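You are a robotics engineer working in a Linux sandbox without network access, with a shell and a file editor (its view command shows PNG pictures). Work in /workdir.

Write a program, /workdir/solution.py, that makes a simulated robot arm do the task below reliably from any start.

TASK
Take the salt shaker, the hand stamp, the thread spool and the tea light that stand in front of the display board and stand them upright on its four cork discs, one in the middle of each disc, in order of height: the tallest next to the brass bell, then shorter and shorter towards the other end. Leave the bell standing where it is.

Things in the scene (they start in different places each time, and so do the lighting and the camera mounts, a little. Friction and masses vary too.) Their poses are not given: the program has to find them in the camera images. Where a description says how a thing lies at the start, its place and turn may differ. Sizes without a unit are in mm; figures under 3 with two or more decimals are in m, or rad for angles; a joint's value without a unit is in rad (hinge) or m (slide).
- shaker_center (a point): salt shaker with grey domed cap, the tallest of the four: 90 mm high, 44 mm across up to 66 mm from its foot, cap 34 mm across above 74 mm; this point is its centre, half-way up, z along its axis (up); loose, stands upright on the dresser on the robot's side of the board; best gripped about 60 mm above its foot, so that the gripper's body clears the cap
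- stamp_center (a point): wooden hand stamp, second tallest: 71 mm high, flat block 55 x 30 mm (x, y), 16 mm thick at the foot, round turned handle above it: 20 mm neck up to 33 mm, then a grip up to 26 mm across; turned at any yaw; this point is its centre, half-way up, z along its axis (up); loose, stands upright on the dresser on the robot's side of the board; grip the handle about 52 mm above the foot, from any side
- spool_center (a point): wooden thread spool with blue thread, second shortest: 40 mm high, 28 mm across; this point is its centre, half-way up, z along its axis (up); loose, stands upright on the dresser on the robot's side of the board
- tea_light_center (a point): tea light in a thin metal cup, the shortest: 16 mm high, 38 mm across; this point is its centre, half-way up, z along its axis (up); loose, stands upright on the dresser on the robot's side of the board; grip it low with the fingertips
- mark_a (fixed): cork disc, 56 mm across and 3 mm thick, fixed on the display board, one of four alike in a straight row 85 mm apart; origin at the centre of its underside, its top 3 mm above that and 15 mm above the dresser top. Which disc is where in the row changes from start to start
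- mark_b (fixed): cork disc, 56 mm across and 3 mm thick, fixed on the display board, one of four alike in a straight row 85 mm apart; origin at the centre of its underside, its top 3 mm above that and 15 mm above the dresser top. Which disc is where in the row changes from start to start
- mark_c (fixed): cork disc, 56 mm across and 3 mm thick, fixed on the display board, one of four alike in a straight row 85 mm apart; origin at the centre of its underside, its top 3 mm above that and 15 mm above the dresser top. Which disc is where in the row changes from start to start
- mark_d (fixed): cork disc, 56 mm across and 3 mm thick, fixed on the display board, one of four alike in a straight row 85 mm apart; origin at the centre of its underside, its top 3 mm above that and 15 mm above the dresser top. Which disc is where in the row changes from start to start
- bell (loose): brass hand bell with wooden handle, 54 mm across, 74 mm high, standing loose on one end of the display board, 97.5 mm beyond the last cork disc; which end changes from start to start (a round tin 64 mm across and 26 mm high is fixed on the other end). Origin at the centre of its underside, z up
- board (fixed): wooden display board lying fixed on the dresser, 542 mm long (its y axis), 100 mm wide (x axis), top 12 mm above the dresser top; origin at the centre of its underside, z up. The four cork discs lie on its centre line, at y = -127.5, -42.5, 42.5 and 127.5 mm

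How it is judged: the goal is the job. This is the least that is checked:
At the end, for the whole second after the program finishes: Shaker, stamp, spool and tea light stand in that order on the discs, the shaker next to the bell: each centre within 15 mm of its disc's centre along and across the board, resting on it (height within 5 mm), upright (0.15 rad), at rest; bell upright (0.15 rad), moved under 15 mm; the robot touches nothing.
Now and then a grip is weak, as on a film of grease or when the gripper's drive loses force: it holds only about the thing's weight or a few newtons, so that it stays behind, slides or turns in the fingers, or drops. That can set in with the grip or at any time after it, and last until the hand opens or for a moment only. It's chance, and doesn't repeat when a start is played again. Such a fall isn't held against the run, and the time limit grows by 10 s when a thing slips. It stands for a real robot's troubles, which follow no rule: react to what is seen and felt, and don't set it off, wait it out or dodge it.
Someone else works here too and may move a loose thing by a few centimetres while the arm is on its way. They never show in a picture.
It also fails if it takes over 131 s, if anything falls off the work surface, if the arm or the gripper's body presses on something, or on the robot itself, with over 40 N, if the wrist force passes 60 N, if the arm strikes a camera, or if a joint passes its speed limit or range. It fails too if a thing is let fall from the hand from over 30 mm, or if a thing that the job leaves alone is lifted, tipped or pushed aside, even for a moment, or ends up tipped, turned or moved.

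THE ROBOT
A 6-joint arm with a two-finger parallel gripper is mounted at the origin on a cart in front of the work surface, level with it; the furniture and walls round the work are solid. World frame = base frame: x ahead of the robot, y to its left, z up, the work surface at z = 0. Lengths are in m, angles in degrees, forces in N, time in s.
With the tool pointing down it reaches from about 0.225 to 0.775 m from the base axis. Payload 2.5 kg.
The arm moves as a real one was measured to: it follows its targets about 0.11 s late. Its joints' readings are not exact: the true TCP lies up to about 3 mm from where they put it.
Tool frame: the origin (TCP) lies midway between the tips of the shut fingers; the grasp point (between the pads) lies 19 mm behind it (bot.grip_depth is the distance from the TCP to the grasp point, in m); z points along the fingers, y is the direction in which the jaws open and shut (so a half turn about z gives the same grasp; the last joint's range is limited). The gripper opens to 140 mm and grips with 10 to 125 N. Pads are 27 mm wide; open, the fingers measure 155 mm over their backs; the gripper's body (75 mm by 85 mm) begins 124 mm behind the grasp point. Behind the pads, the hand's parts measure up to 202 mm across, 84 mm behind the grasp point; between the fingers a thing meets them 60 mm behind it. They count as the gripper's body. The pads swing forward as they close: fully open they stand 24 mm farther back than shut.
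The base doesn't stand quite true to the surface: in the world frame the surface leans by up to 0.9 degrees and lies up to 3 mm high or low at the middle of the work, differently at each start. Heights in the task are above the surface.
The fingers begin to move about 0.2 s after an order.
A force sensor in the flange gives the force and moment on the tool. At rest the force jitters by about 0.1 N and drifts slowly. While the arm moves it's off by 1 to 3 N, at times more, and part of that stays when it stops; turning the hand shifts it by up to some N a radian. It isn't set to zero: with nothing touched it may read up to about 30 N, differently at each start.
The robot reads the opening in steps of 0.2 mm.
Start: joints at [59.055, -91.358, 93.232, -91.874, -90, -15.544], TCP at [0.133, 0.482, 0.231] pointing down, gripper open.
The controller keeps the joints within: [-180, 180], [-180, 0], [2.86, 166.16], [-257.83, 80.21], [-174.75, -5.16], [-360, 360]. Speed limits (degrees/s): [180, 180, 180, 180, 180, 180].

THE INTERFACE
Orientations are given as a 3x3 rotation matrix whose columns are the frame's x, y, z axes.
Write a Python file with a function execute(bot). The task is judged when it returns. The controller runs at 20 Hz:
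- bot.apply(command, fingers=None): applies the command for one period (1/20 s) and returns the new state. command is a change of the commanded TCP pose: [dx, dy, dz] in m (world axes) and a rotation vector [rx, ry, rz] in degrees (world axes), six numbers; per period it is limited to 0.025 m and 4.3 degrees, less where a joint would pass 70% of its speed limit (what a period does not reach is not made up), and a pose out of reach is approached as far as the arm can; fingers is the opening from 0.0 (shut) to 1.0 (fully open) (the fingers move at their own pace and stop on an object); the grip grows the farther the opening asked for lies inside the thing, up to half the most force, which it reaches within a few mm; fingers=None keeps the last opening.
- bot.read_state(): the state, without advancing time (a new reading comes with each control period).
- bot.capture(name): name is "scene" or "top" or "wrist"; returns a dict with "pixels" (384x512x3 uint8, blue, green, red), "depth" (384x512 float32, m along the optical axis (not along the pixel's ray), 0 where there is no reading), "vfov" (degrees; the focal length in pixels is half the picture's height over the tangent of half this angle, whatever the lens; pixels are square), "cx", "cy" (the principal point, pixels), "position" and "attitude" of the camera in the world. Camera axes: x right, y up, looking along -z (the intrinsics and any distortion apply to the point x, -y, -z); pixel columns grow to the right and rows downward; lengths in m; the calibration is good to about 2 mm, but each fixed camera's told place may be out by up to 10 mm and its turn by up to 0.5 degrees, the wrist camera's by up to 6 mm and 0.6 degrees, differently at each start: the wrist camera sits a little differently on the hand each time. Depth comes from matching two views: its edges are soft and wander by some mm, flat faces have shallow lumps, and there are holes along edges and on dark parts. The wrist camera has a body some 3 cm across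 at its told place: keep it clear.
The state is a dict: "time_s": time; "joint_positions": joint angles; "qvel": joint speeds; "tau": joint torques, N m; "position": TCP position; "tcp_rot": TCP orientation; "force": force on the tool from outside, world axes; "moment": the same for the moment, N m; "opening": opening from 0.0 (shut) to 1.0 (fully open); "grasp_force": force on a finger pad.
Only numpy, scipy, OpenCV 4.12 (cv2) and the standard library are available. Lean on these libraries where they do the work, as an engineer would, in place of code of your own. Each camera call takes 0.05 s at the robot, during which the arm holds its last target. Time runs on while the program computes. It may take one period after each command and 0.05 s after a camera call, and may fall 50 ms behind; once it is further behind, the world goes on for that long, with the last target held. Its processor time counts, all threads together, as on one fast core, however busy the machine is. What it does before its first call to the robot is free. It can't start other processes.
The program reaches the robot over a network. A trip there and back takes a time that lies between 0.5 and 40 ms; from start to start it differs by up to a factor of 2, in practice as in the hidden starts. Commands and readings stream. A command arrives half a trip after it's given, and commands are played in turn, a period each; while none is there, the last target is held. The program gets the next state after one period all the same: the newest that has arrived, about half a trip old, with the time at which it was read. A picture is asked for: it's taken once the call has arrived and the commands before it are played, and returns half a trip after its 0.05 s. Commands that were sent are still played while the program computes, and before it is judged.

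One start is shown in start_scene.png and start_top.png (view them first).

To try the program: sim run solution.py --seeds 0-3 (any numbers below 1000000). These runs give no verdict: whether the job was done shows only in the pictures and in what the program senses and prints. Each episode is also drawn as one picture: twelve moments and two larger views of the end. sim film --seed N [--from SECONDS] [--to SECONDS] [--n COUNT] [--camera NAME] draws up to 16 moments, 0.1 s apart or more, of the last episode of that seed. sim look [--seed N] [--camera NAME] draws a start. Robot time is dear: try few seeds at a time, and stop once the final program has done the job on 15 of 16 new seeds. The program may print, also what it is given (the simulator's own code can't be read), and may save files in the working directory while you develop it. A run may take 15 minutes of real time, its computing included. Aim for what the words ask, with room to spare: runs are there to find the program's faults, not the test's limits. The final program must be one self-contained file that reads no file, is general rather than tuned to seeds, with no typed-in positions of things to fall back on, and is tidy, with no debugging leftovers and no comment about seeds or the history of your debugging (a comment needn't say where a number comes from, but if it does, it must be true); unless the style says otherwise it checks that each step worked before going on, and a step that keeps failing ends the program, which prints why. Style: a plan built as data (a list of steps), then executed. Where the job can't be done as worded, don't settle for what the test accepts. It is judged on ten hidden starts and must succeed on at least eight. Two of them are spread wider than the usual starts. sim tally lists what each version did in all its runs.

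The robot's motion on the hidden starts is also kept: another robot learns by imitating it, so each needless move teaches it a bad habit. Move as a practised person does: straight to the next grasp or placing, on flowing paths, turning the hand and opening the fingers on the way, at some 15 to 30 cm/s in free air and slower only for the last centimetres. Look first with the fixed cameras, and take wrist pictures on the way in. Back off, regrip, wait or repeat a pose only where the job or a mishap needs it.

View /workdir/start_scene.png

View /workdir/start_top.png

```bash
cd /workdir; ls -la; sim --help; sim run --help; sim look --help; sim film --help; nproc; python3 -c "import numpy,scipy,cv2;print(numpy.__version__,scipy.__version__,cv2.__version__)"; python3 -c "import matplotlib"
```

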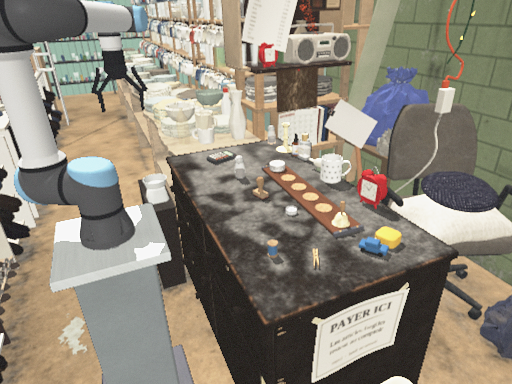

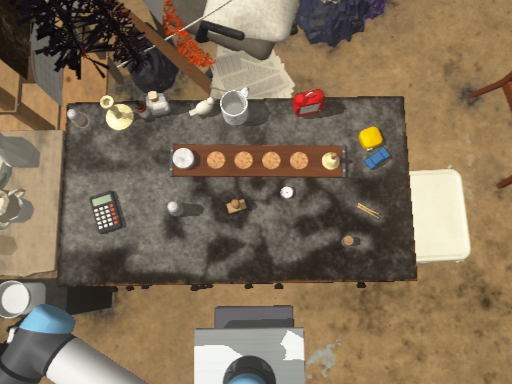

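```text
total 652
drwxr-xr-x  3 agent agent   4096 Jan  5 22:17 .
drwxr-xr-x 23 root  root    4096 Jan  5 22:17 ..
drwxr-xr-x  2 agent agent   4096 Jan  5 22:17 pics
-rw-r--r--  1 agent agent 358814 Jan  1  1970 start_scene.png
-rw-r--r--  1 agent agent 291089 Jan  1  1970 start_top.png
usage: sim [-h] {run,look,film,tally} ...

positional arguments:
  {run,look,film,tally}

options:
  -h, --help            show this help message and exit
usage: sim run [-h] [--seeds SEEDS] [--film] program

positional arguments:
  program

options:
  -h, --help     show this help message and exit
  --seeds SEEDS
  --film
usage: sim look [-h] [--seed SEED] [--camera CAMERA]

options:
  -h, --help       show this help message and exit
  --seed SEED
  --camera CAMERA
usage: sim film [-h] [--seed SEED] [--from START] [--to STOP] [--n N]
                [--camera CAMERA]

options:
  -h, --help       show this help message and exit
  --seed SEED
  --from START
  --to STOP
  --n N
  --camera CAMERA
4
2.3.5 1.16.1 4.12.0
Traceback (most recent call last):
  File "<string>", line 1, in <module>
    import matplotlib
ModuleNotFoundError: No module named 'matplotlib'
```

```bash
cd /workdir; mkdir -p data; cat > cap.py <<'E'
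import numpy as np, pickle, os, time
def execute(bot):
    d={'state':bot.read_state(),'gd':bot.grip_depth}
    for n in ('top','scene','wrist'):
        d[n]=bot.capture(n)
    d['top2']=bot.capture('top')
    print([a for a in dir(bot) if not a.startswith('_')])
    print(d['state'])
    for n in ('top','scene','wrist'):
        print(n,{k:v for k,v in d[n].items() if k not in('pixels','depth')})
    fn='data/c_%d.pkl'%(int(d['top']['pixels'].astype(np.int64).sum()))
    pickle.dump(d,open(fn,'wb')); print(fn)
E
time sim run cap.py --seeds 0-1; ls data pics
```

```text
seed 0: ran (1.5 s)
  peaks (forces smoothed over 0.04 s; joint_speed as a share of its limit): {'wrist_N': 0.02, 'joint_speed': 0.0}
  printed:
    ['PlanningError', 'apply', 'capture', 'grip_depth', 'read_state']
    {'time_s': 0.0, 'joint_positions': array([ 59.05430158, -91.35812043,  93.23237997, -91.87378245,
           -90.00021046, -15.5454909 ]), 'qvel': array([ 0.03048298, -0.00246373, -0.0438891 , -0.0551341 , -0.04515264,
           -0.02820746]), 'tau': array([ 3.68407775e-02, -2.27815127e+01, -2.36766889e+01, -2.66430995e+00,
           -1.31934008e-02,  1.58765900e-02]), 'position': array([0.13278507, 0.48205026, 0.23119296]), 'tcp_rot': array([[ 2.65559609e-01,  9.64094442e-01, -1.13150716e-06],
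           [ 9.64094442e-01, -2.65559609e-01, -9.03037322e-06],
           [-9.00661524e-06,  1.30722262e-06, -1.00000000e+00]]), 'force': array([  5.10052412,   9.27740401, -15.50610979]), 'moment': array([ 0.23755977, -0.30296636, -0.10247454]), 'grasp_force': 0.0, 'opening': 0.9995571428571428}
    top {'vfov': 46.10432894540105, 'cx': 255.87339957392035, 'cy': 200.63475637620633, 'position': array([ 0.29957621, -0.02232862,  1.35930033]), 'attitude': array([[-2.38902870e-04,  9.86048313e-01, -1.66459207e-01],
           [-9.99979531e-01, -1.29986951e-03, -6.26481515e-03],
           [-6.39378566e-03,  1.66454303e-01,  9.86028440e-01]])}
    scene {'vfov': 56.697942864334486, 'cx': 260.2171538974268, 'cy': 189.9654590355836, 'position': array([ 0.04999274, -1.02747746,  0.57449812]), 'attitude': array([[ 0.90456157,  0.21046767, -0.37077179],
           [-0.4248508 ,  0.37228412, -0.82517049],
           [-0.03563926,  0.9039402 ,  0.42617127]])}
    wrist {'vfov': 55.645811567378885, 'cx': 260.36055568762094, 'cy': 190.53074666760966, 'position': array([0.14189607, 0.56450716, 0.45403967]), 'attitude': array([[ 0.96383384,  0.25808724,  0.06644771],
           [-0.26649965,  0.9347858 ,  0.23484769],
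           [-0.00150318, -0.24406244,  0.96975835]])}
    data/c_64596684.pkl
seed 1: ran (1.51 s)
  peaks (forces smoothed over 0.04 s; joint_speed as a share of its limit): {'wrist_N': 0.02, 'joint_speed': 0.0}
  printed:
    ['PlanningError', 'apply', 'capture', 'grip_depth', 'read_state']
    {'time_s': 0.0, 'joint_positions': array([ 59.05498913, -91.35812043,  93.23169242, -91.87378245,
           -90.00021046, -15.5441158 ]), 'qvel': array([ 0.00124923,  0.01693531, -0.0792761 ,  0.02654664,  0.03486315,
            0.04397986]), 'tau': array([-3.14050145e-01, -2.22257201e+01, -2.36944148e+01, -2.68535351e+00,
            1.98658309e-02,  3.69629852e-02]), 'position': array([0.13278149, 0.48205553, 0.23119886]), 'tcp_rot': array([[ 2.65571179e-01,  9.64091256e-01,  5.03918335e-06],
           [ 9.64091256e-01, -2.65571179e-01,  1.26154771e-06],
           [ 2.55450898e-06,  4.52320189e-06, -1.00000000e+00]]), 'force': array([ 1.23629277, -9.21931057, -4.00857503]), 'moment': array([-0.09767885,  0.0336221 , -0.09761423]), 'grasp_force': 0.0, 'opening': 0.9995571428571428}
    top {'vfov': 46.10432894540105, 'cx': 255.87339957392035, 'cy': 200.63475637620633, 'position': array([ 0.31081859, -0.01905243,  1.35120233]), 'attitude': array([[-0.01895572,  0.99126742, -0.13049741],
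           [-0.99981743, -0.01847974,  0.00485758],
           [ 0.0024036 ,  0.13056567,  0.99143675]])}
    scene {'vfov': 56.697942864334486, 'cx': 260.2171538974268, 'cy': 189.9654590355836, 'position': array([ 0.07497156, -1.0026161 ,  0.58492269]), 'attitude': array([[ 0.90523239,  0.19786588, -0.37603645],
           [-0.42470344,  0.39327382, -0.81545244],
           [-0.01346492,  0.89787794,  0.44003853]])}
    wrist {'vfov': 55.645811567378885, 'cx': 260.36055568762094, 'cy': 190.53074666760966, 'position': array([0.14189015, 0.56450945, 0.45403477]), 'attitude': array([[ 0.96383394,  0.25808686,  0.06644784],
           [-0.26649932,  0.93478589,  0.23484773],
           [-0.00150339, -0.24406252,  0.96975834]])}
    data/c_62633203.pkl
2 run
data:
c_62633203.pkl
c_64596684.pkl

pics:

real	0m5.441s
user	0m0.018s
sys	0m0.004s
```

```bash
cd /workdir; mv data/c_64596684.pkl data/s0.pkl; mv data/c_62633203.pkl data/s1.pkl
for s in 2 3 4 5 6 7 8 9 10 11; do sim run cap.py --seeds $s >/dev/null; mv data/c_*.pkl data/s$s.pkl; done
cat > v.py <<'E'
import pickle,cv2,numpy as np
ims=[]
for s in range(12):
    d=pickle.load(open(f'data/s{s}.pkl','rb'))
    ims.append(cv2.resize(d['top']['pixels'][70:310,40:460],None,fx=1.5,fy=1.5,interpolation=cv2.INTER_CUBIC))
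cv2.imwrite('a.png',np.vstack([np.hstack(ims[i:i+3]) for i in range(0,12,3)]))
E
python3 v.py; ls pics
```

View /workdir/a.png

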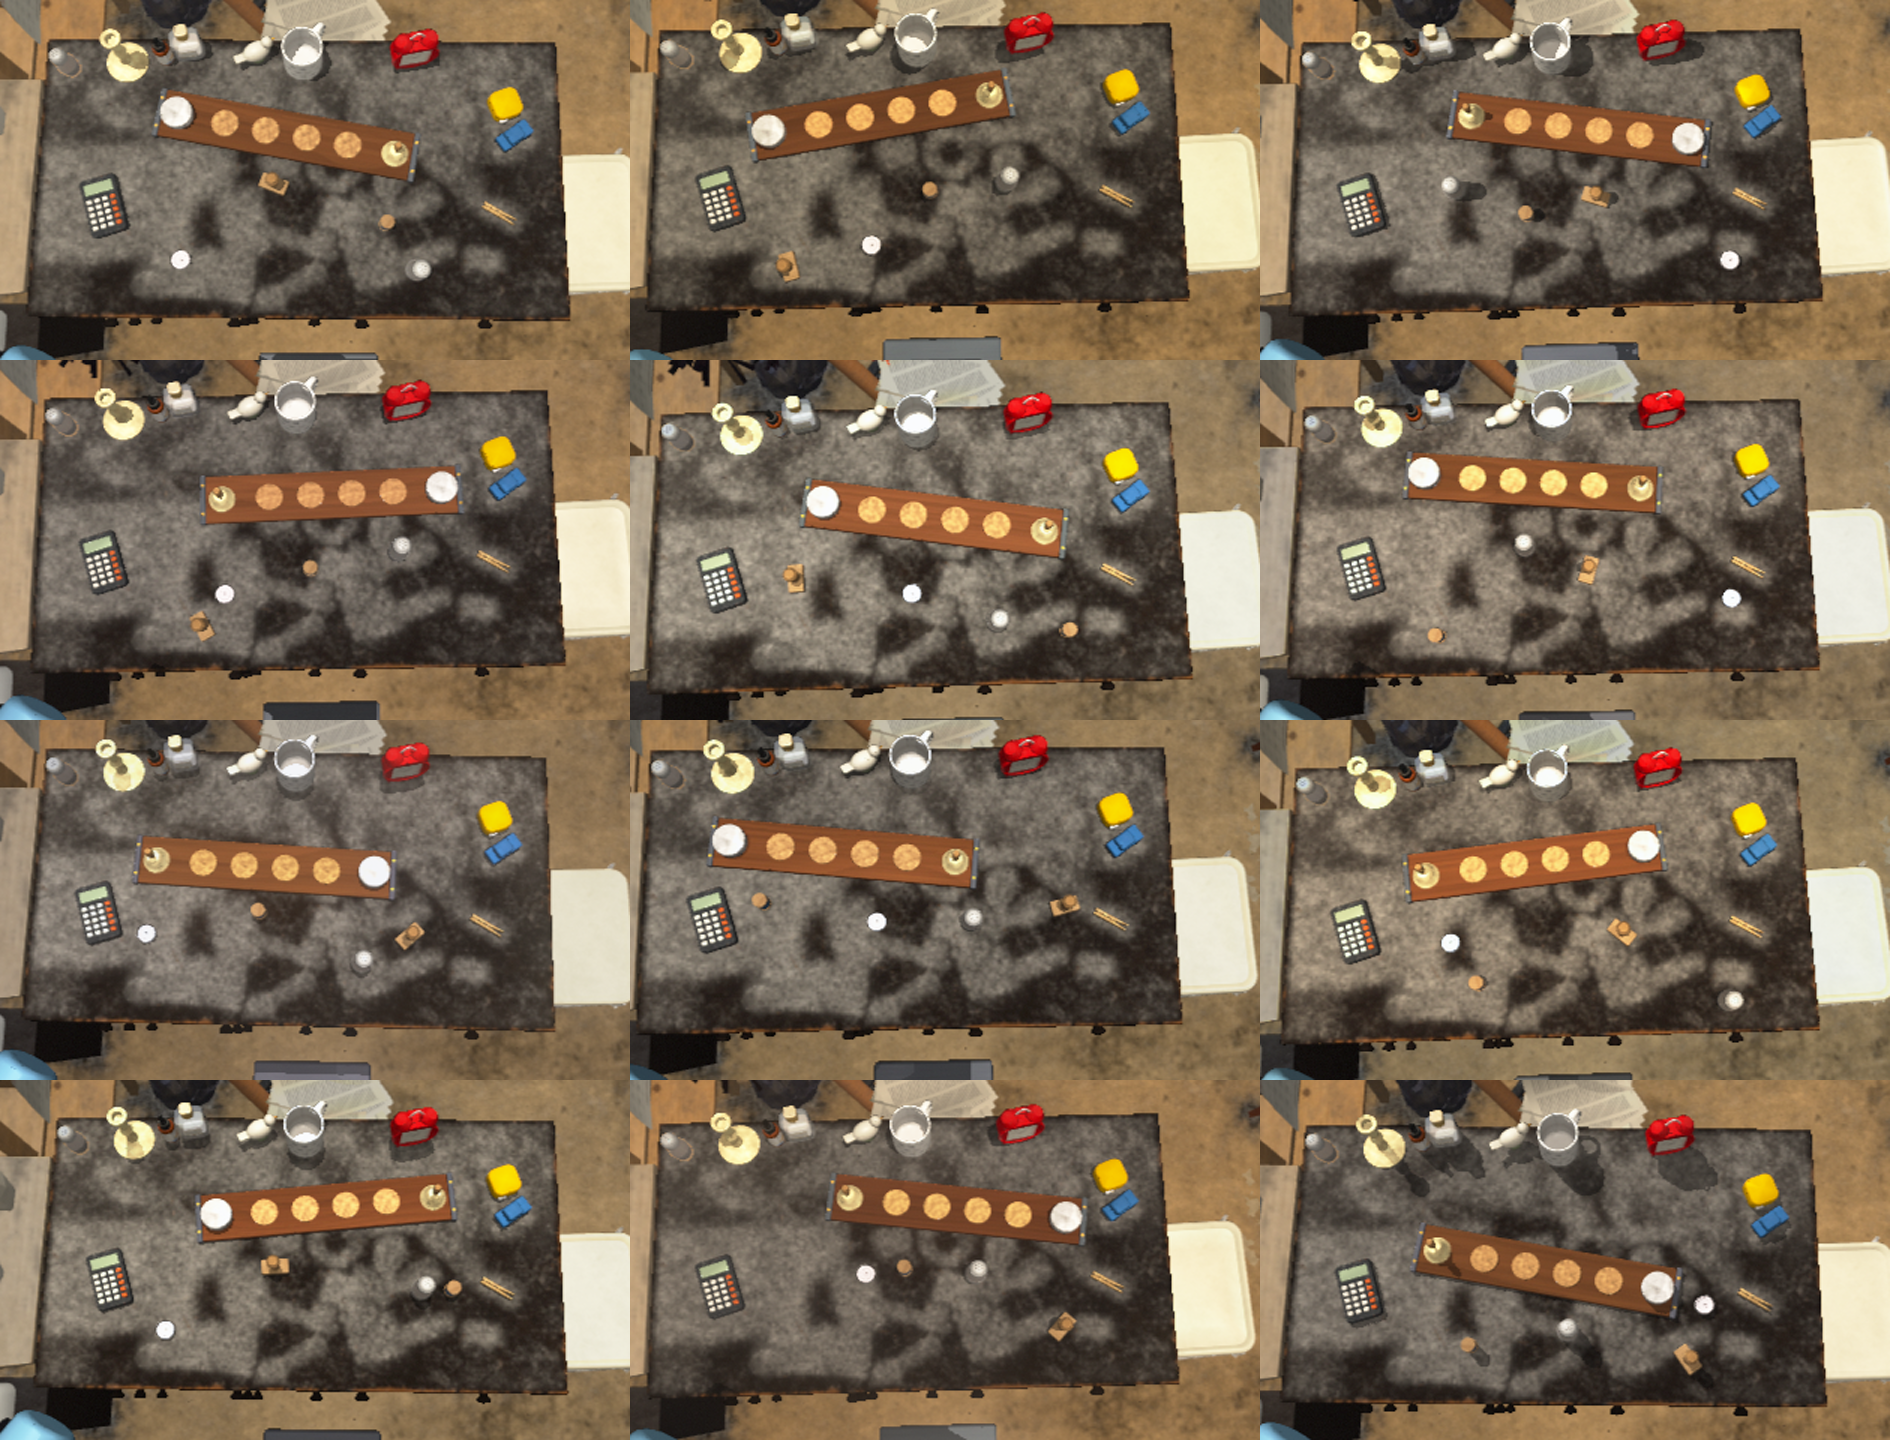

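```bash
cd /workdir; cat > u.py <<'E'
import pickle,cv2,numpy as np
def load(s): return pickle.load(open(f'data/s{s}.pkl','rb'))
def cloud(c):
    d=c['depth'];h,w=d.shape;f=h/2/np.tan(np.radians(c['vfov'])/2)
    u,v=np.meshgrid(np.arange(w),np.arange(h))
    r=np.stack([(u-c['cx'])/f,-(v-c['cy'])/f,-np.ones_like(u)],-1)@c['attitude'].T
    P=c['position']+r*d[...,None]; P[d==0]=np.nan
    return P
def hm(z,lo=-.01,hi=.1):
    im=cv2.applyColorMap(np.clip((np.nan_to_num(z)-lo)/(hi-lo)*255,0,255).astype(np.uint8),cv2.COLORMAP_TURBO); im[np.isnan(z)]=0; return im
E
cat > v.py <<'E'
from u import *
ims=[]
for s in (9,11):
    d=load(s)
    for n,sl in(('top',np.s_[70:310,40:460]),('scene',np.s_[110:350,90:510])):
        c=d[n]
        ims.append(cv2.resize(np.hstack([c['pixels'][sl],hm(cloud(c)[...,2],-.02,.1)[sl]]),None,fx=2,fy=2,interpolation=cv2.INTER_NEAREST))
    a,b=d['top']['depth'],d['top2']['depth'];m=(a>0)&(b>0);m[:110]=0;m[270:]=0;m[:,:80]=0;m[:,400:]=0
    print(np.std((a-b)[m]),np.median(abs(a-b)[m]))
cv2.imwrite('a.png',np.vstack(ims))
d=load(0);c=d['wrist'];cv2.imwrite('b.png',np.hstack([c['pixels'],hm(c['depth']+np.where(c['depth']==0,np.nan,0),0,.6)]))
st=d['state'];R=st['tcp_rot'];print(R.T@(c['position']-st['position']),R.T@c['attitude'],d['gd'])
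E
python3 v.py
```

View /workdir/a.png

View /workdir/b.png

```text
0.004808619 0.003169775
0.004833046 0.0031723976
[ 0.08191374 -0.01311307 -0.22284747] [[-9.75474176e-04  9.69761544e-01  2.44052447e-01]
 [ 9.99998392e-01  5.78800024e-04  1.69707212e-03]
 [ 1.50449772e-03  2.44053710e-01 -9.69760549e-01]] 0.0188
```

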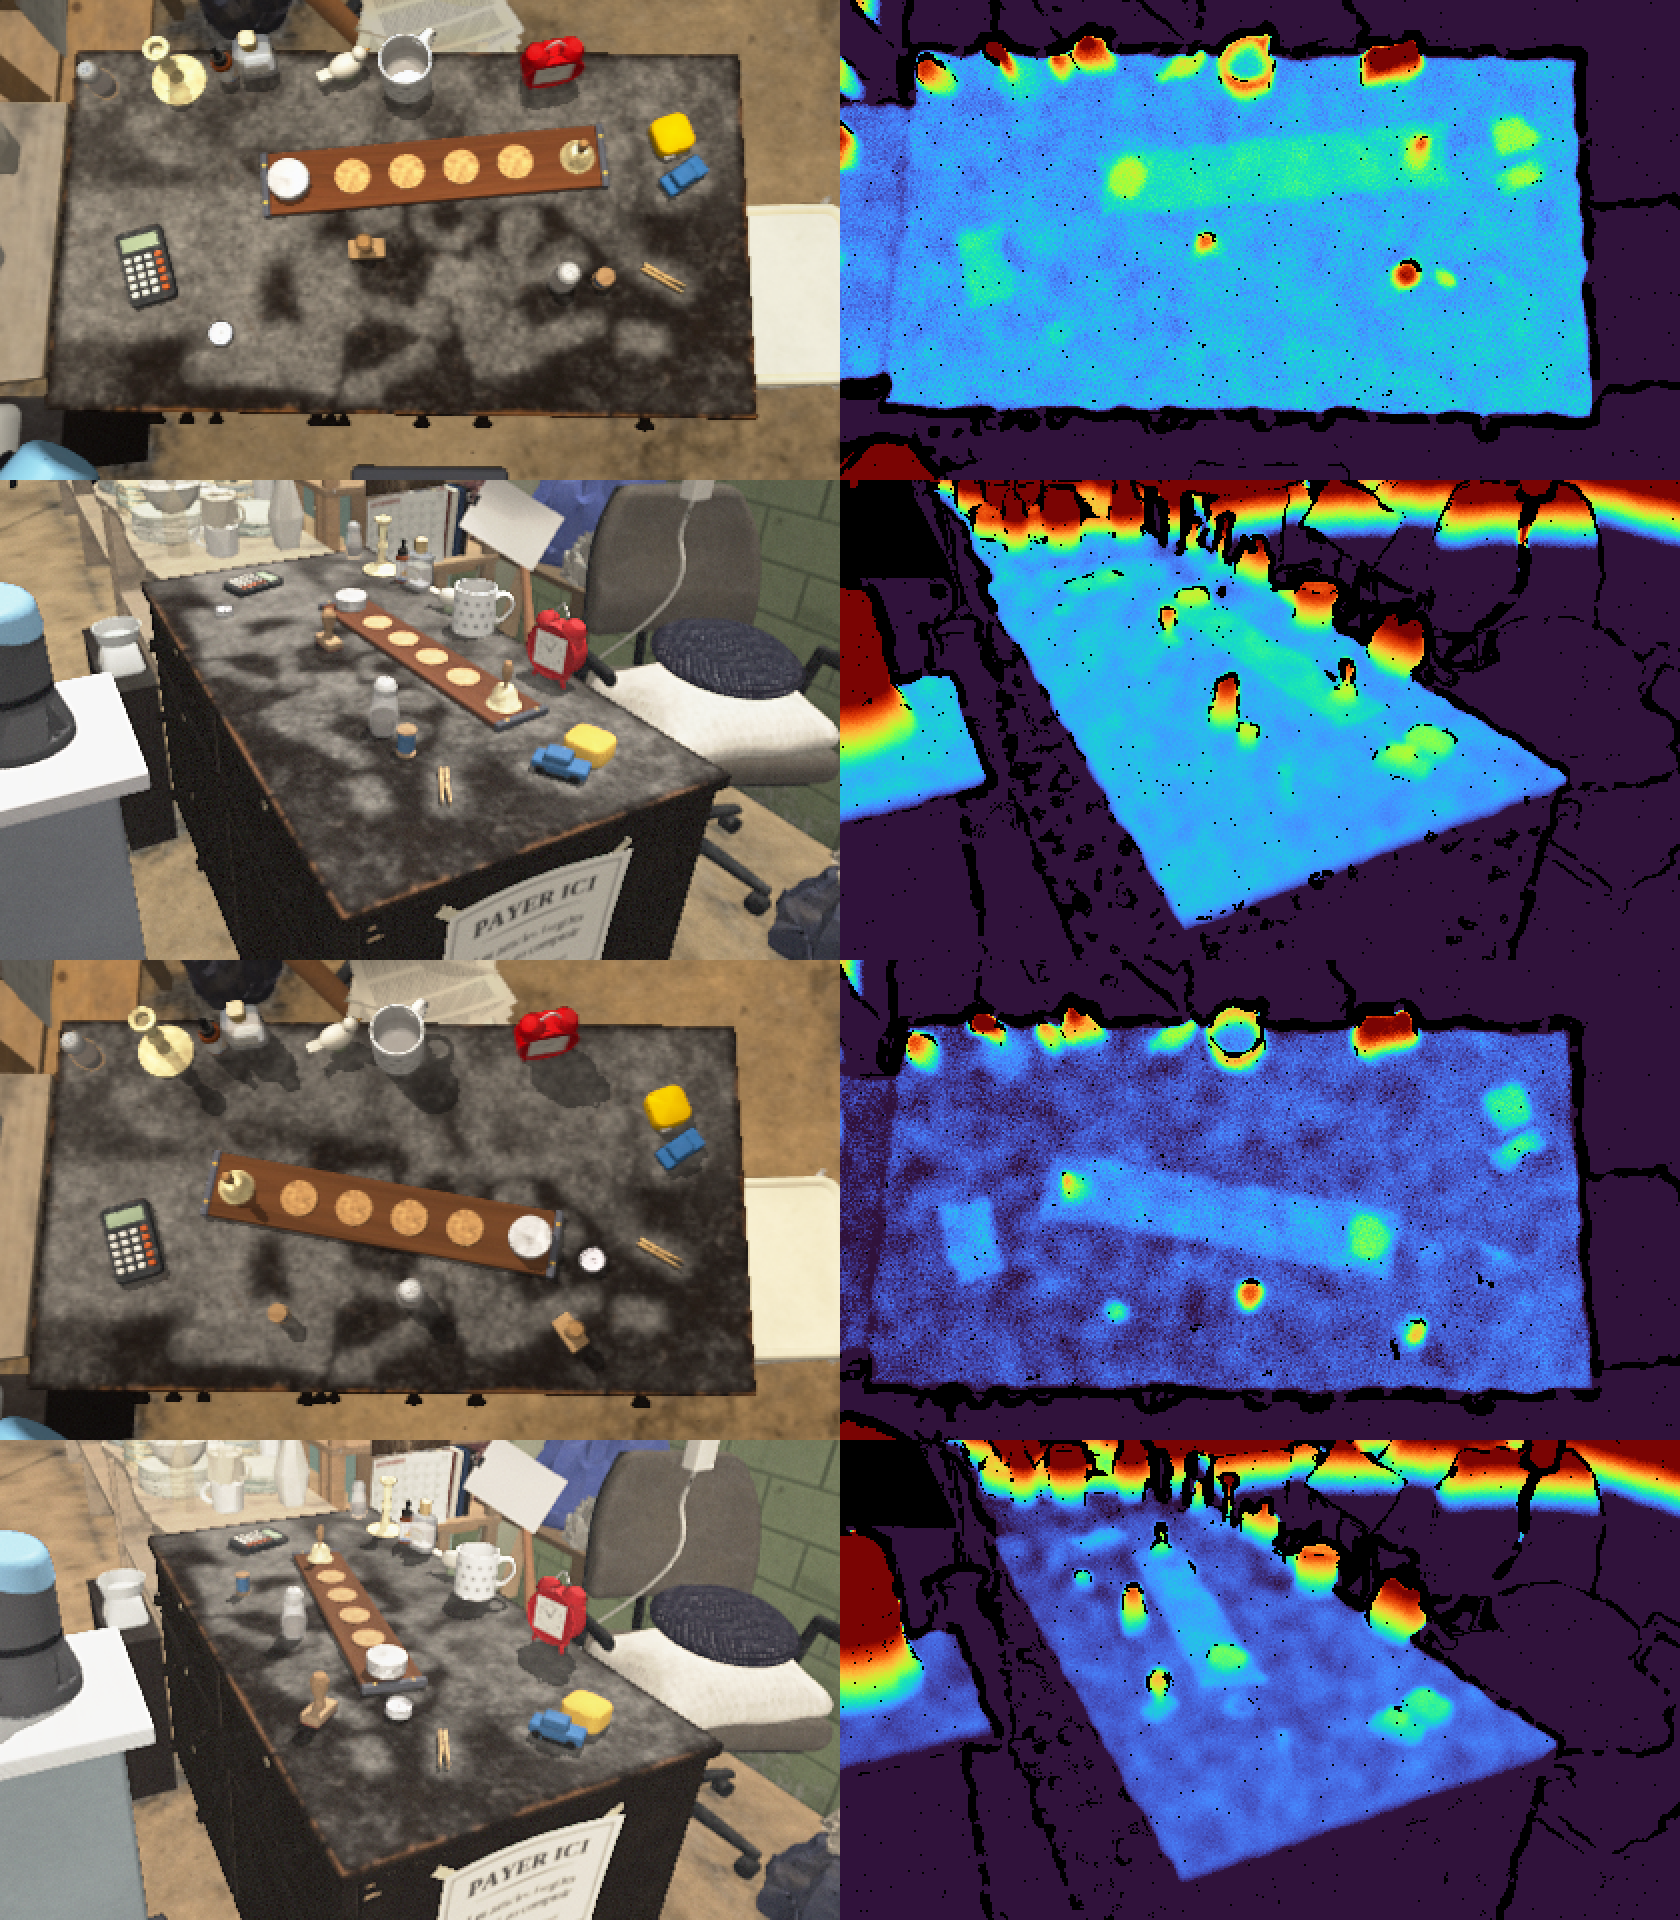

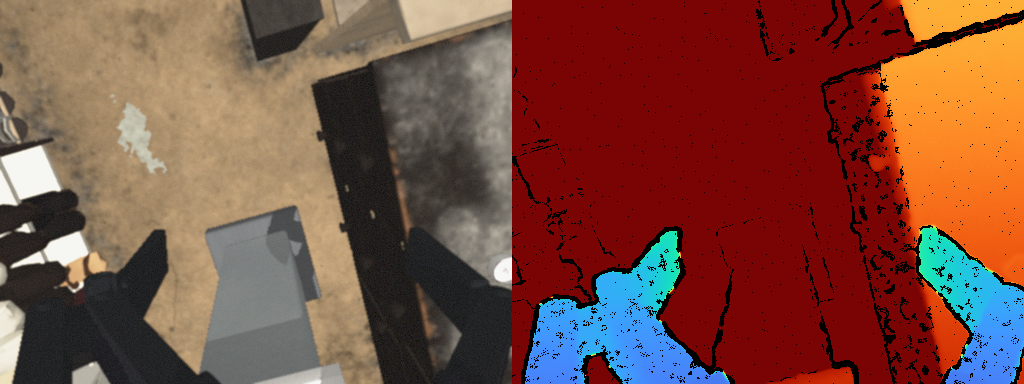

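```bash
cd /workdir; cat > v.py <<'E'
from u import *
ims=[]
for s in range(12):
    d=load(s);c=d['wrist'];st=d['state']
    f=192/np.tan(np.radians(c['vfov'])/2)
    row=[]
    for sg in(-1,1):
        def pr(p):
            q=c['attitude'].T@(st['position']+st['tcp_rot']@np.array(p)-c['position'])
            return np.array([c['cx']+f*q[0]/-q[2],c['cy']-f*q[1]/-q[2]])
        u0,v0=np.round(pr([.0135,sg*.07,-.024])).astype(int)-[30,20]
        im=cv2.resize(c['pixels'][v0:v0+75,u0:u0+60],None,fx=5,fy=5,interpolation=cv2.INTER_NEAREST)
        im=(255*(im/255)**.6).astype(np.uint8)
        for p in([.0135,sg*.07,-.024],[.0135,sg*.0775,-.024],[-.0135,sg*.07,-.024]):
            cv2.circle(im,tuple(((pr(p)-[u0,v0]+.5)*5).astype(int).tolist()),3,(0,0,255),-1)
        row.append(im)
    ims.append(np.hstack(row))
cv2.imwrite('a.png',np.vstack([np.hstack(ims[i:i+3]) for i in range(0,12,3)]))
E
python3 v.py
```

View /workdir/a.png

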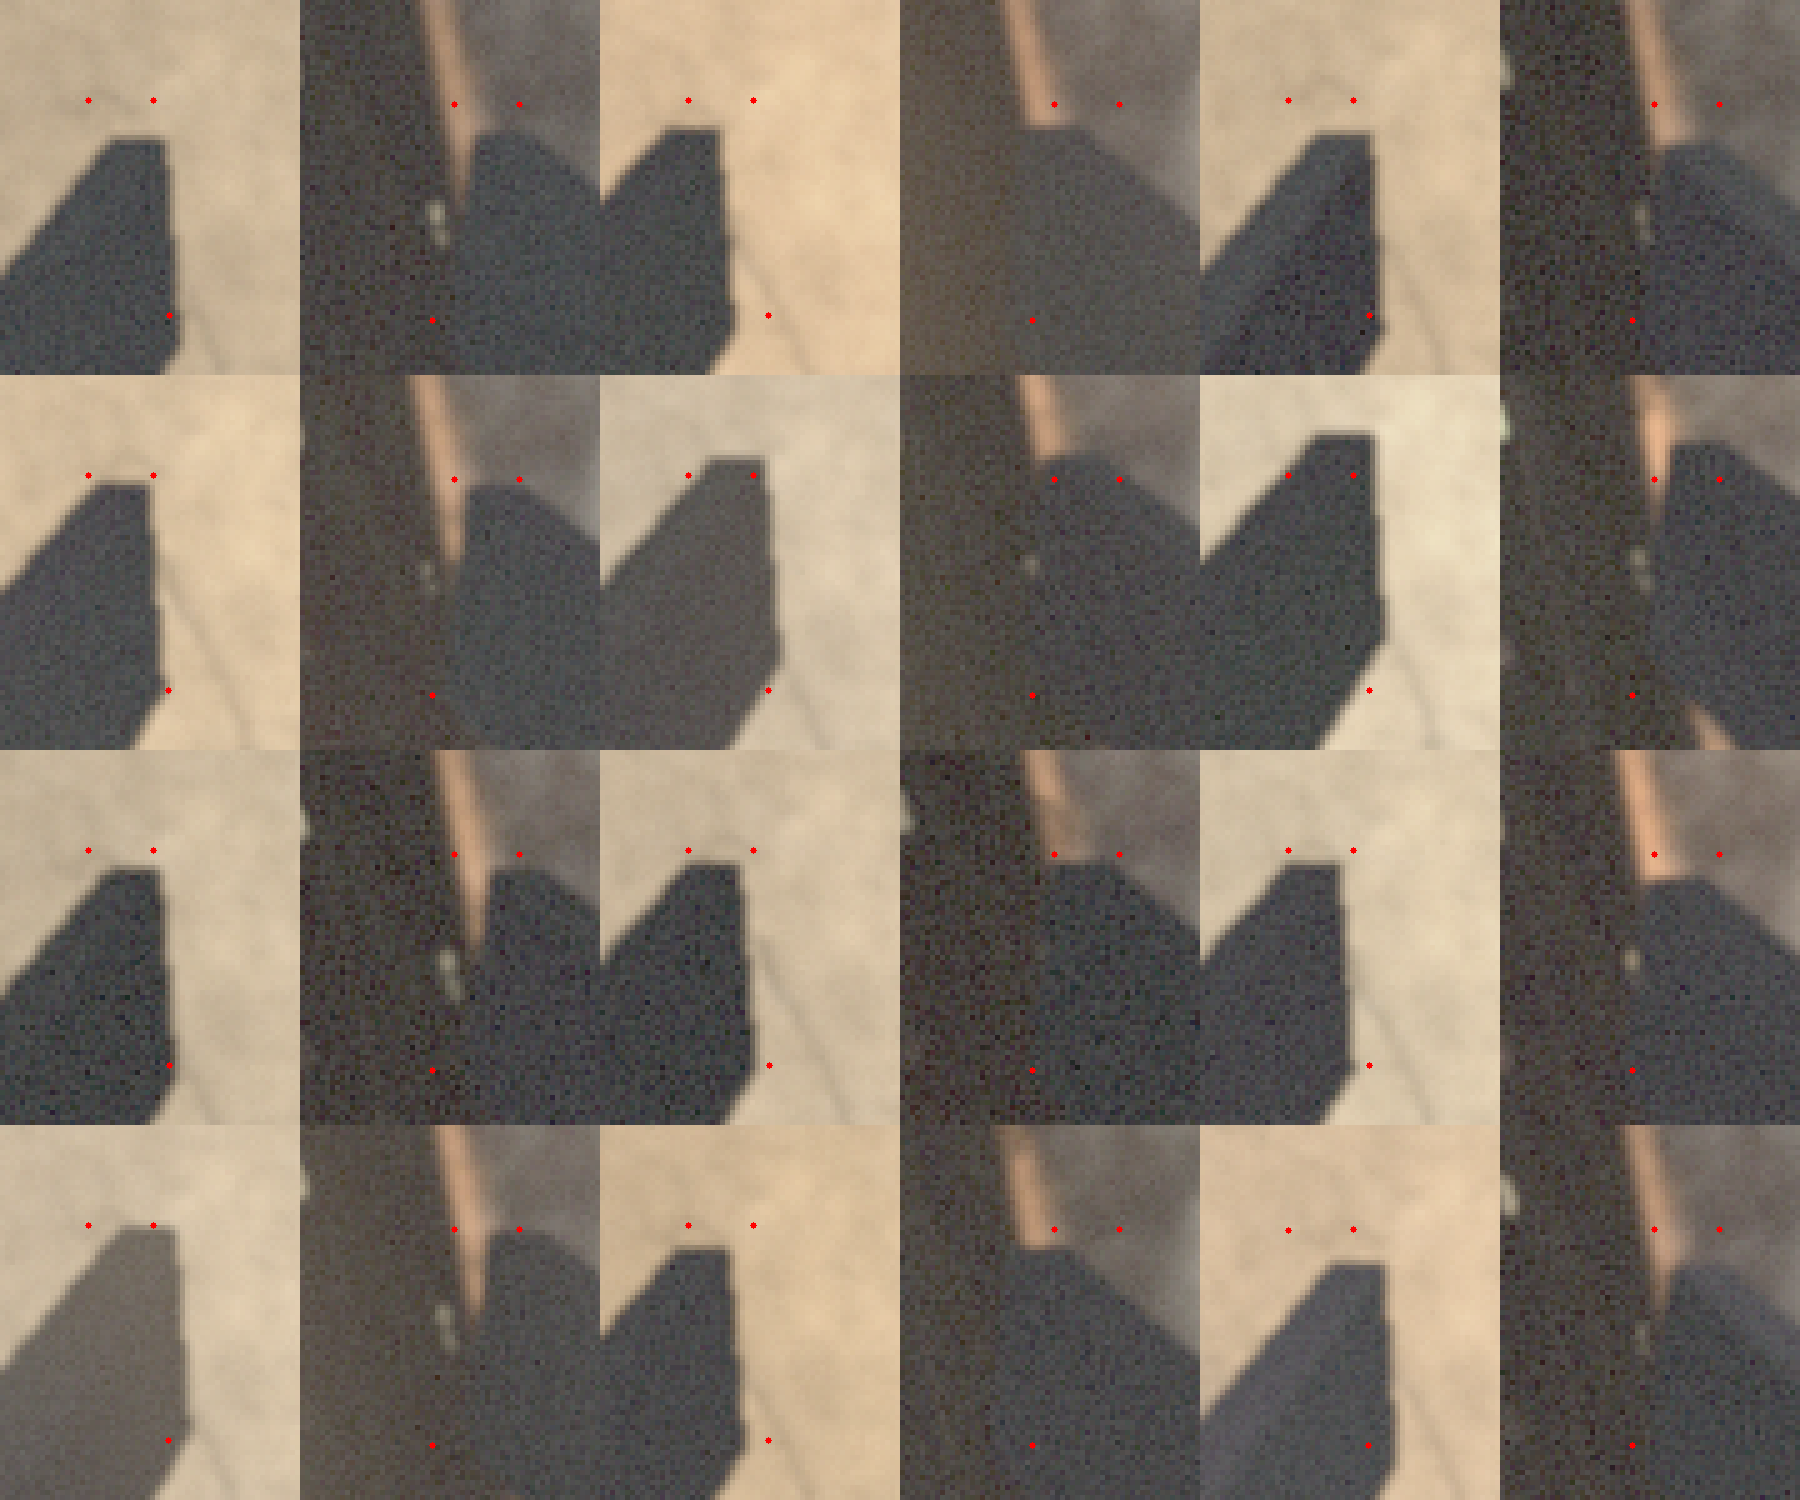

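```bash
cd /workdir; cat > v.py <<'E'
from u import *
from scipy import ndimage as nd
np.set_printoptions(precision=3,suppress=True,linewidth=200)
for s in range(12):
    c=load(s)['top'];P=cloud(c)
    m=(P[...,0]>.25)&(np.hypot(P[...,0],P[...,1])<.85)&(abs(P[...,2])<.035)
    p=P[m][::5];A=np.c_[p[:,:2],np.ones(len(p))];k=np.ones(len(p),bool)
    for t in(.015,.008,.006,.006):
        w=np.linalg.lstsq(A[k],p[k,2],rcond=None)[0];k=abs(A@w-p[:,2])<t
    h=P[...,2]-P[...,:2]@w[:2]-w[2]
    ok=np.isfinite(h);hs=cv2.GaussianBlur(np.nan_to_num(h),(0,0),1)/np.maximum(cv2.GaussianBlur(ok*1.,(0,0),1),1e-3)
    hsv=cv2.cvtColor(cv2.blur(c['pixels'],(3,3)),cv2.COLOR_BGR2HSV)
    print(s,w,'table',np.percentile(hsv[m&(abs(h)<.005)],[50,99],axis=0).ravel())
    pk=(hs==nd.maximum_filter(hs,13))&(hs>.02)&(P[...,0]>.25)&(P[...,0]<.68)&(abs(P[...,1])<.5)
    for v,u in np.argwhere(pk): print('   pk',P[v,u,:2],round(hs[v,u],3),hsv[v,u])
    reg=(hs>-.012)&~(P[...,0]<.25)&~(P[...,0]>.68)&~(abs(P[...,1])>.5)
    if s in(0,5,8,11):
      for nm,mk in(('wood',(hsv[...,0]>=12)&(hsv[...,0]<25)&(hsv[...,1]>85)&(hsv[...,2]>120)),('white',(hsv[...,1]<50)&(hsv[...,2]>190))):
        n,l,st,ce=cv2.connectedComponentsWithStats((mk&reg).astype(np.uint8))
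        for i in range(1,n):
            if st[i,4]>15: print('     ',nm,st[i,2:],np.nanmean(P[l==i],0),np.median(hsv[l==i],0))
      b=(hs>.008)&(hs<.016)&(hsv[...,0]<12)&(hsv[...,1]>120)&reg;print('   board',np.percentile(hsv[b],[5,50,95],axis=0).ravel())
E
python3 v.py
```

```text
0 [0.002 0.007 0.009] table [ 17.  44.  99.  20. 117. 193.]
   pk [0.475 0.05 ] 1.085 [ 0 46 22]
   pk [0.636 0.079] 0.841 [ 18  36 129]
   pk [0.459 0.079] 1.103 [160  67  23]
   pk [0.468 0.067] 1.086 [168  64  20]
   pk [0.451 0.079] 1.103 [158  57  18]
   pk [0.457 0.053] 1.085 [173  49  21]
   pk [0.451 0.068] 1.086 [165  49  21]
   pk [0.452 0.058] 1.085 [165  49  21]
   pk [0.449 0.075] 1.083 [162  61  21]
   pk [0.443 0.067] 1.077 [168  55  23]
   pk [ 0.65 -0.4 ] 0.036 [105 153 175]
   pk [ 0.612 -0.152] 0.062 [ 19 116 191]
   pk [0.55 0.09] 0.061 [ 16 142 197]
   pk [0.519 0.414] 0.02 [ 12  58 119]
   pk [ 0.475 -0.137] 0.04 [ 16 126 197]
   pk [ 0.381 -0.19 ] 0.089 [ 20  16 235]
      wood [ 8 13 37] [nan nan nan] [ 16. 118. 146.]
      wood [ 4 12 26] [nan nan nan] [ 17.  118.5 142. ]
      wood [10 17 38] [nan nan nan] [ 16. 139. 152.]
      wood [ 7  8 23] [nan nan nan] [ 21. 100. 203.]
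      wood [15 11 26] [nan nan nan] [ 16. 124. 162.]
      wood [ 173   33 2996] [0.639 0.015 0.023] [ 12. 162. 133.]
      wood [ 20  15 170] [0.549 0.09  0.037] [ 16. 124. 164.]
      wood [ 23  16 134] [ 0.494 -0.364  0.01 ] [ 18.  114.  169.5]
      wood [10 10 80] [ 0.472 -0.136  0.04 ] [ 16. 122. 180.]
      wood [42 29 83] [nan nan nan] [ 17. 113. 147.]
      white [10  5 25] [nan nan nan] [ 21.  21. 221.]
      white [18 10 47] [nan nan nan] [ 21.  11. 250.]
      white [ 6  8 19] [nan nan nan] [ 23.  47. 202.]
      white [16  5 64] [0.674 0.286 0.046] [ 20.   11.5 248. ]
      white [ 12  12 111] [0.4   0.271 0.02 ] [ 10.   8. 248.]
      white [10  9 69] [ 0.377 -0.195  0.087] [ 21.  21. 222.]
   board [  9.   148.55 115.    11.   165.   125.    11.   178.35 161.45]
1 [-0.01   0.004  0.003] table [ 17.    58.    94.    20.   115.97 193.  ]
   pk [0.636 0.096] 0.822 [ 19  54 155]
   pk [0.457 0.093] 1.109 [165  70  22]
   pk [0.465 0.069] 1.095 [158  64  16]
   pk [0.451 0.093] 1.105 [165  34  15]
   pk [0.46  0.067] 1.09 [165  39  13]
   pk [0.453 0.094] 1.093 [165  73  21]
   pk [0.452 0.086] 1.087 [162  64  20]
   pk [0.46  0.068] 1.065 [158  64  16]
   pk [0.445 0.084] 1.082 [ 4 66 27]
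   pk [ 0.634 -0.371] 0.035 [103 152 153]
   pk [0.629 0.327] 0.044 [ 24  16 252]
   pk [ 0.512 -0.131] 0.086 [ 22  33 225]
   pk [0.498 0.021] 0.038 [ 16 138 188]
   pk [0.499 0.443] 0.022 [ 22  37 103]
   pk [0.359 0.302] 0.069 [ 16 152 190]
2 [ 0.009  0.011 -0.007] table [ 17.  50.  98.  19. 131. 196.]
   pk [0.638 0.081] 0.85 [ 17  40 102]
   pk [0.463 0.067] 1.112 [165  61  25]
   pk [0.475 0.061] 1.091 [156  80  16]
   pk [0.46  0.052] 1.102 [165  32  16]
   pk [0.446 0.076] 1.113 [170  55  14]
   pk [0.446 0.069] 1.095 [158  78  13]
   pk [ 0.66  -0.401] 0.03 [104 152 176]
   pk [ 0.636 -0.25 ] 0.038 [ 18  19 243]
   pk [ 0.598 -0.235] 0.037 [ 18  19 243]
   pk [0.531 0.231] 0.091 [ 21  24 227]
   pk [ 0.512 -0.041] 0.069 [ 16 147 200]
   pk [0.514 0.427] 0.024 [ 21  31 162]
   pk [0.479 0.095] 0.041 [ 16 131 204]
3 [ 0.015 -0.004  0.002] table [ 15.  41.  96.  18. 104. 192.]
   pk [0.448 0.073] 1.107 [160  51  15]
   pk [0.62  0.081] 0.845 [ 17  34 135]
   pk [0.446 0.094] 1.096 [163  81  22]
   pk [0.443 0.071] 1.096 [165  73  21]
   pk [0.439 0.071] 1.084 [170  51  15]
   pk [0.429 0.081] 1.098 [158  60  17]
   pk [0.437 0.054] 1.084 [170  45  17]
   pk [0.428 0.072] 1.083 [ 7 90 37]
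   pk [0.422 0.078] 1.071 [158  57  18]
   pk [0.42  0.071] 1.074 [162  58  22]
   pk [ 0.643 -0.403] 0.035 [105 155 179]
   pk [ 0.637 -0.263] 0.038 [ 16  16 234]
   pk [0.638 0.082] 0.022 [ 14 139 225]
   pk [0.62  0.178] 0.066 [ 15 138 137]
   pk [ 0.509 -0.177] 0.087 [ 16  12 235]
   pk [0.497 0.422] 0.022 [ 19  23 156]
   pk [0.48 0.  ] 0.039 [ 15 123 199]
   pk [0.449 0.412] 0.021 [ 18  22 114]
   pk [0.363 0.219] 0.064 [ 15 141 194]
4 [-0.01  -0.004  0.007] table [ 17.  48. 114.  20. 120. 179.]
   pk [0.467 0.09 ] 1.103 [168  67  19]
   pk [0.468 0.082] 1.107 [170  59  13]
   pk [0.481 0.074] 1.085 [150  48  16]
   pk [0.632 0.093] 0.859 [ 19  39 124]
   pk [0.464 0.103] 1.099 [168  61  21]
   pk [0.463 0.088] 1.1 [163  89  20]
   pk [0.458 0.093] 1.105 [160  55  14]
   pk [0.463 0.08 ] 1.097 [156  58  22]
   pk [0.463 0.069] 1.089 [143  64  16]
   pk [0.448 0.092] 1.1 [162  71  18]
   pk [0.448 0.083] 1.082 [168  67  19]
   pk [0.457 0.066] 1.06 [162  67  19]
   pk [0.446 0.09 ] 1.081 [165  77  20]
   pk [0.453 0.075] 1.067 [168  67  19]
   pk [0.451 0.103] 1.065 [162  61  21]
   pk [0.443 0.091] 1.07 [ 0 49 21]
   pk [0.439 0.081] 1.076 [171  78  23]
   pk [ 0.636 -0.393] 0.031 [104 156 212]
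   pk [0.65  0.244] 0.037 [ 23   9 251]
   pk [0.628 0.217] 0.038 [ 90   1 252]
   pk [ 0.57  -0.213] 0.064 [ 18 124 164]
   pk [0.529 0.437] 0.021 [ 37  52 231]
   pk [0.493 0.277] 0.068 [ 16 145 223]
   pk [0.455 0.428] 0.024 [ 45   7 142]
   pk [ 0.393 -0.119] 0.088 [ 35   6 245]
   pk [ 0.374 -0.252] 0.036 [ 17 125 229]
5 [ 0.004  0.011 -0.006] table [ 16.  56. 115.  18. 171. 179.]
   pk [0.46  0.085] 1.104 [160  51  15]
   pk [0.456 0.075] 1.112 [11 49 42]
   pk [0.46  0.064] 1.104 [156  64  20]
   pk [0.631 0.076] 0.848 [ 18  48 137]
   pk [0.472 0.059] 1.079 [156  61  21]
   pk [0.458 0.063] 1.094 [168  75  17]
   pk [0.456 0.049] 1.091 [165  73  21]
   pk [0.446 0.073] 1.102 [156  80  16]
   pk [0.445 0.064] 1.087 [175  67  23]
   pk [0.438 0.065] 1.078 [162  64  20]
   pk [ 0.652 -0.147] 0.072 [ 16 150 138]
   pk [ 0.646 -0.397] 0.032 [104 150 204]
   pk [0.533 0.088] 0.086 [ 48   5 246]
   pk [0.507 0.43 ] 0.021 [ 27  20 117]
   pk [ 0.487 -0.039] 0.064 [ 16 150 230]
   pk [0.494 0.392] 0.022 [  9 145 142]
   pk [0.458 0.417] 0.022 [ 33  15 152]
   pk [0.357 0.261] 0.041 [ 15 137 225]
      wood [12 10 35] [nan nan nan] [ 16.  98. 152.]
      wood [12 21 41] [nan nan nan] [ 16. 101. 143.]
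      wood [ 5  9 26] [nan nan nan] [ 16. 115. 159.]
      wood [ 147   24 1954] [0.653 0.015 0.009] [ 12. 173. 153.]
      wood [ 8  6 17] [0.667 0.316 0.016] [ 12. 143. 139.]
      wood [ 14  20 201] [ 0.484 -0.038  0.025] [ 16. 128. 194.]
      wood [ 22  16 138] [ 0.488 -0.365 -0.005] [ 18.  112.  182.5]
      wood [ 13  11 107] [0.361 0.269 0.025] [ 16. 122. 198.]
      wood [24 16 43] [nan nan nan] [ 18.  93. 137.]
      white [22  3 34] [nan nan nan] [ 32.5  12.5 203.5]
      white [15  6 35] [nan nan nan] [ 45.   3. 244.]
      white [14  5 52] [0.674 0.299 0.032] [ 35.   5. 250.]
      white [10  9 73] [0.536 0.089 0.073] [ 20.  23. 234.]
      white [11 11 92] [ 0.423 -0.327 -0.   ] [105.   4. 249.]
      white [ 3 10 19] [nan nan nan] [ 53.   5. 224.]
      white [19 16 58] [nan nan nan] [ 19.   24.5 228.5]
   board [ 10.  157.8 122.   11.  174.  147.   11.  176.  157.1]
6 [-0.006 -0.004  0.013] table [ 15.  42. 104.  18. 111. 170.]
   pk [0.465 0.075] 1.099 [150  71  18]
   pk [0.636 0.086] 0.833 [ 17  32 127]
   pk [0.667 0.147] 0.779 [  5 131  35]
   pk [0.458 0.087] 1.104 [165  81  19]
   pk [0.465 0.062] 1.091 [165  68  15]
   pk [0.452 0.086] 1.103 [156  80  16]
   pk [0.46  0.078] 1.082 [ 4 66 31]
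   pk [0.462 0.063] 1.063 [174  91  14]
   pk [0.442 0.076] 1.08 [170  77  20]
   pk [ 0.656 -0.406] 0.03 [106 151 191]
   pk [0.611 0.313] 0.066 [ 16 140 167]
   pk [ 0.604 -0.143] 0.042 [120   3 248]
   pk [0.506 0.095] 0.038 [ 15 126 205]
   pk [0.462 0.385] 0.02 [  8 170 170]
   pk [ 0.462 -0.207] 0.065 [ 15 140 201]
   pk [ 0.414 -0.113] 0.088 [ 20   3 234]
7 [ 0.018  0.012 -0.002] table [ 16.  45.  99.  19. 112. 176.]
   pk [0.62  0.074] 0.825 [ 18  36 126]
   pk [0.436 0.075] 1.103 [168  67  19]
   pk [0.442 0.047] 1.093 [170  51  15]
   pk [0.44 0.06] 1.092 [174  85  15]
   pk [0.437 0.047] 1.086 [ 0 36 14]
   pk [0.428 0.073] 1.103 [173  64  16]
   pk [0.427 0.069] 1.088 [174  71  18]
   pk [0.657 0.395] 0.04 [ 18  13 244]
   pk [ 0.654 -0.398] 0.033 [105 156 188]
   pk [ 0.615 -0.054] 0.07 [ 16 142 218]
   pk [0.533 0.332] 0.034 [ 16 129 206]
   pk [ 0.521 -0.275] 0.066 [ 16 146 202]
   pk [ 0.487 -0.083] 0.09 [ 23  10 240]
   pk [0.497 0.432] 0.022 [ 28  16 205]
8 [-0.002 -0.003  0.007] table [ 16.  63. 114.  20. 140. 177.]
   pk [0.635 0.08 ] 0.839 [ 18  57 134]
   pk [0.463 0.075] 1.093 [168  80  16]
   pk [0.451 0.084] 1.101 [158  57  18]
   pk [0.446 0.084] 1.073 [158  54  19]
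   pk [0.44  0.074] 1.078 [162  61  21]
   pk [ 0.643 -0.393] 0.036 [103 147 194]
   pk [ 0.644 -0.162] 0.036 [ 27  11 250]
   pk [0.631 0.003] 0.02 [ 23 130 251]
   pk [0.61  0.282] 0.067 [ 16 156 172]
   pk [0.619 0.116] 0.02 [ 23 132 251]
   pk [0.549 0.416] 0.02 [ 33  63 194]
   pk [ 0.485 -0.112] 0.063 [ 16 155 229]
   pk [0.48  0.442] 0.02 [ 34  24 224]
   pk [0.389 0.181] 0.038 [ 16 136 233]
   pk [ 0.338 -0.316] 0.087 [ 43   9 248]
      wood [ 4  7 16] [nan nan nan] [ 19.   87.  131.5]
      wood [ 7  9 16] [nan nan nan] [ 14.  120.5 138. ]
      wood [ 21  20 325] [ 0.648 -0.068  0.018] [ 20. 141. 245.]
      wood [ 20  20 327] [0.638 0.017 0.021] [ 20. 141. 245.]
      wood [ 21  20 332] [0.631 0.101 0.02 ] [ 20. 141. 245.]
      wood [ 21  20 333] [0.623 0.186 0.016] [ 20. 142. 245.]
      wood [ 20  20 298] [0.608 0.278 0.032] [ 19.  121.5 207. ]
      wood [15  3 16] [0.564 0.269 0.008] [ 12.  116.5 129. ]
      wood [ 23  16 153] [ 0.489 -0.368  0.013] [ 18. 118. 180.]
      wood [ 21  19 241] [ 0.483 -0.115  0.029] [ 16. 134. 189.]
      wood [ 12  12 103] [0.388 0.179 0.029] [ 16. 129. 203.]
      white [ 9  5 18] [nan nan nan] [ 32.5  30.  195.5]
      white [13  9 32] [nan nan nan] [ 33.5   7.  232.5]
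      white [ 20  17 282] [ 0.656 -0.165  0.039] [ 33.  10. 251.]
      white [11 11 97] [0.472 0.234 0.013] [ 83.   3. 249.]
      white [10 10 78] [ 0.337 -0.317  0.089] [ 21.   30.  235.5]
      white [11  7 19] [nan nan nan] [ 19.  34. 216.]
   board [ 10.   169.25 147.    11.   182.   161.    11.   184.   171.  ]
9 [-0.005 -0.007  0.01 ] table [ 17.  49. 101.  19. 123. 179.]
   pk [0.475 0.09 ] 1.079 [ 0 71 18]
   pk [0.491 0.088] 1.059 [168  64  20]
   pk [0.647 0.091] 0.825 [ 19  41 131]
   pk [0.47  0.072] 1.083 [170  59  13]
   pk [0.463 0.09 ] 1.08 [158  73  14]
   pk [0.471 0.073] 1.061 [173  73  14]
   pk [0.454 0.087] 1.075 [170  77  20]
   pk [0.519 0.112] 0.935 [174  71  18]
   pk [0.65  0.202] 0.04 [ 90   1 252]
   pk [ 0.652 -0.387] 0.03 [104 156 196]
   pk [0.541 0.091] 0.065 [ 16 149 211]
   pk [0.541 0.455] 0.02 [ 39  59 213]
   pk [ 0.489 -0.199] 0.084 [ 21  17 234]
   pk [ 0.491 -0.268] 0.035 [ 15 134 205]
10 [-0.007  0.012  0.004] table [ 15.  53.  95.  18. 142. 193.]
   pk [0.475 0.07 ] 1.111 [ 0 48 16]
   pk [0.641 0.084] 0.853 [ 17  45 153]
   pk [0.471 0.089] 1.103 [163  85  21]
   pk [0.468 0.079] 1.107 [158  60  17]
   pk [0.47  0.067] 1.104 [163  78  23]
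   pk [0.465 0.079] 1.1 [168  55  23]
   pk [0.469 0.066] 1.095 [ 4 70 29]
   pk [0.468 0.055] 1.094 [170  67  23]
   pk [0.455 0.078] 1.105 [168  64  20]
   pk [0.463 0.052] 1.066 [175  67  23]
   pk [0.452 0.068] 1.078 [176  69  26]
   pk [0.451 0.077] 1.076 [ 9 88 29]
   pk [0.676 0.171] 0.067 [ 16 132 147]
   pk [ 0.657 -0.391] 0.031 [104 152 153]
   pk [ 0.628 -0.261] 0.037 [ 18  28 231]
   pk [0.524 0.053] 0.034 [ 15 132 180]
   pk [ 0.511 -0.095] 0.086 [ 19  27 230]
   pk [ 0.4   -0.258] 0.068 [ 15 146 185]
11 [ 0.003 -0.008 -0.011] table [ 15.    45.    86.    18.   115.44 182.  ]
   pk [0.433 0.094] 1.106 [170  55  14]
   pk [0.619 0.092] 0.839 [ 17  37 110]
   pk [0.439 0.066] 1.093 [150  39  13]
   pk [0.432 0.092] 1.097 [165  57  18]
   pk [0.438 0.068] 1.073 [165  43  12]
   pk [ 0.643 -0.397] 0.033 [105 155 173]
   pk [0.568 0.278] 0.068 [ 16 137 136]
   pk [0.486 0.409] 0.023 [  9 101 106]
   pk [ 0.484 -0.157] 0.042 [ 16  18 236]
   pk [0.405 0.009] 0.086 [ 18  21 217]
   pk [0.379 0.201] 0.038 [ 15 128 185]
   pk [ 0.35  -0.226] 0.064 [ 15 141 159]
      wood [ 8  8 34] [nan nan nan] [ 16. 119. 134.]
      wood [ 7  4 16] [0.671 0.268 0.726] [ 15.  119.  156.5]
      wood [ 5  8 27] [nan nan nan] [ 16. 116. 141.]
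      wood [ 7  5 21] [nan nan nan] [ 16. 114. 142.]
      wood [13  7 35] [nan nan nan] [ 21.  99. 206.]
      wood [25 10 29] [nan nan nan] [ 16. 126. 130.]
      wood [15  5 47] [ 0.676 -0.381  0.014] [ 22. 250. 168.]
      wood [ 108   44 1950] [0.553 0.147 0.005] [ 14. 150. 157.]
      wood [ 43  22 420] [ 0.514 -0.082  0.006] [ 15.  145.  196.5]
      wood [ 21  15 112] [ 0.482 -0.364 -0.001] [ 17. 120. 164.]
      wood [ 49  10 119] [ 0.476 -0.055  0.002] [ 12. 169. 123.]
      wood [10 11 81] [0.381 0.202 0.018] [ 15. 123. 175.]
      wood [ 16  20 186] [ 0.359 -0.224  0.021] [ 16. 126. 172.]
      wood [ 6  8 21] [nan nan nan] [ 17. 121. 139.]
      wood [11  8 17] [nan nan nan] [ 16. 106. 145.]
      white [ 9  9 31] [nan nan nan] [ 19.  18. 212.]
      white [ 20  20 322] [ 0.497 -0.168  0.029] [ 17.  18. 235.]
      white [11 10 90] [ 0.467 -0.266 -0.001] [  5.  10. 241.]
      white [ 9  9 58] [0.411 0.01  0.068] [ 18.   21.  215.5]
   board [  9.  131.2  73.   11.  166.  114.   11.  187.7 138.9]
/workdir/v.py:21: RuntimeWarning: Mean of empty slice
  if st[i,4]>15: print('     ',nm,st[i,2:],np.nanmean(P[l==i],0),np.median(hsv[l==i],0))
```

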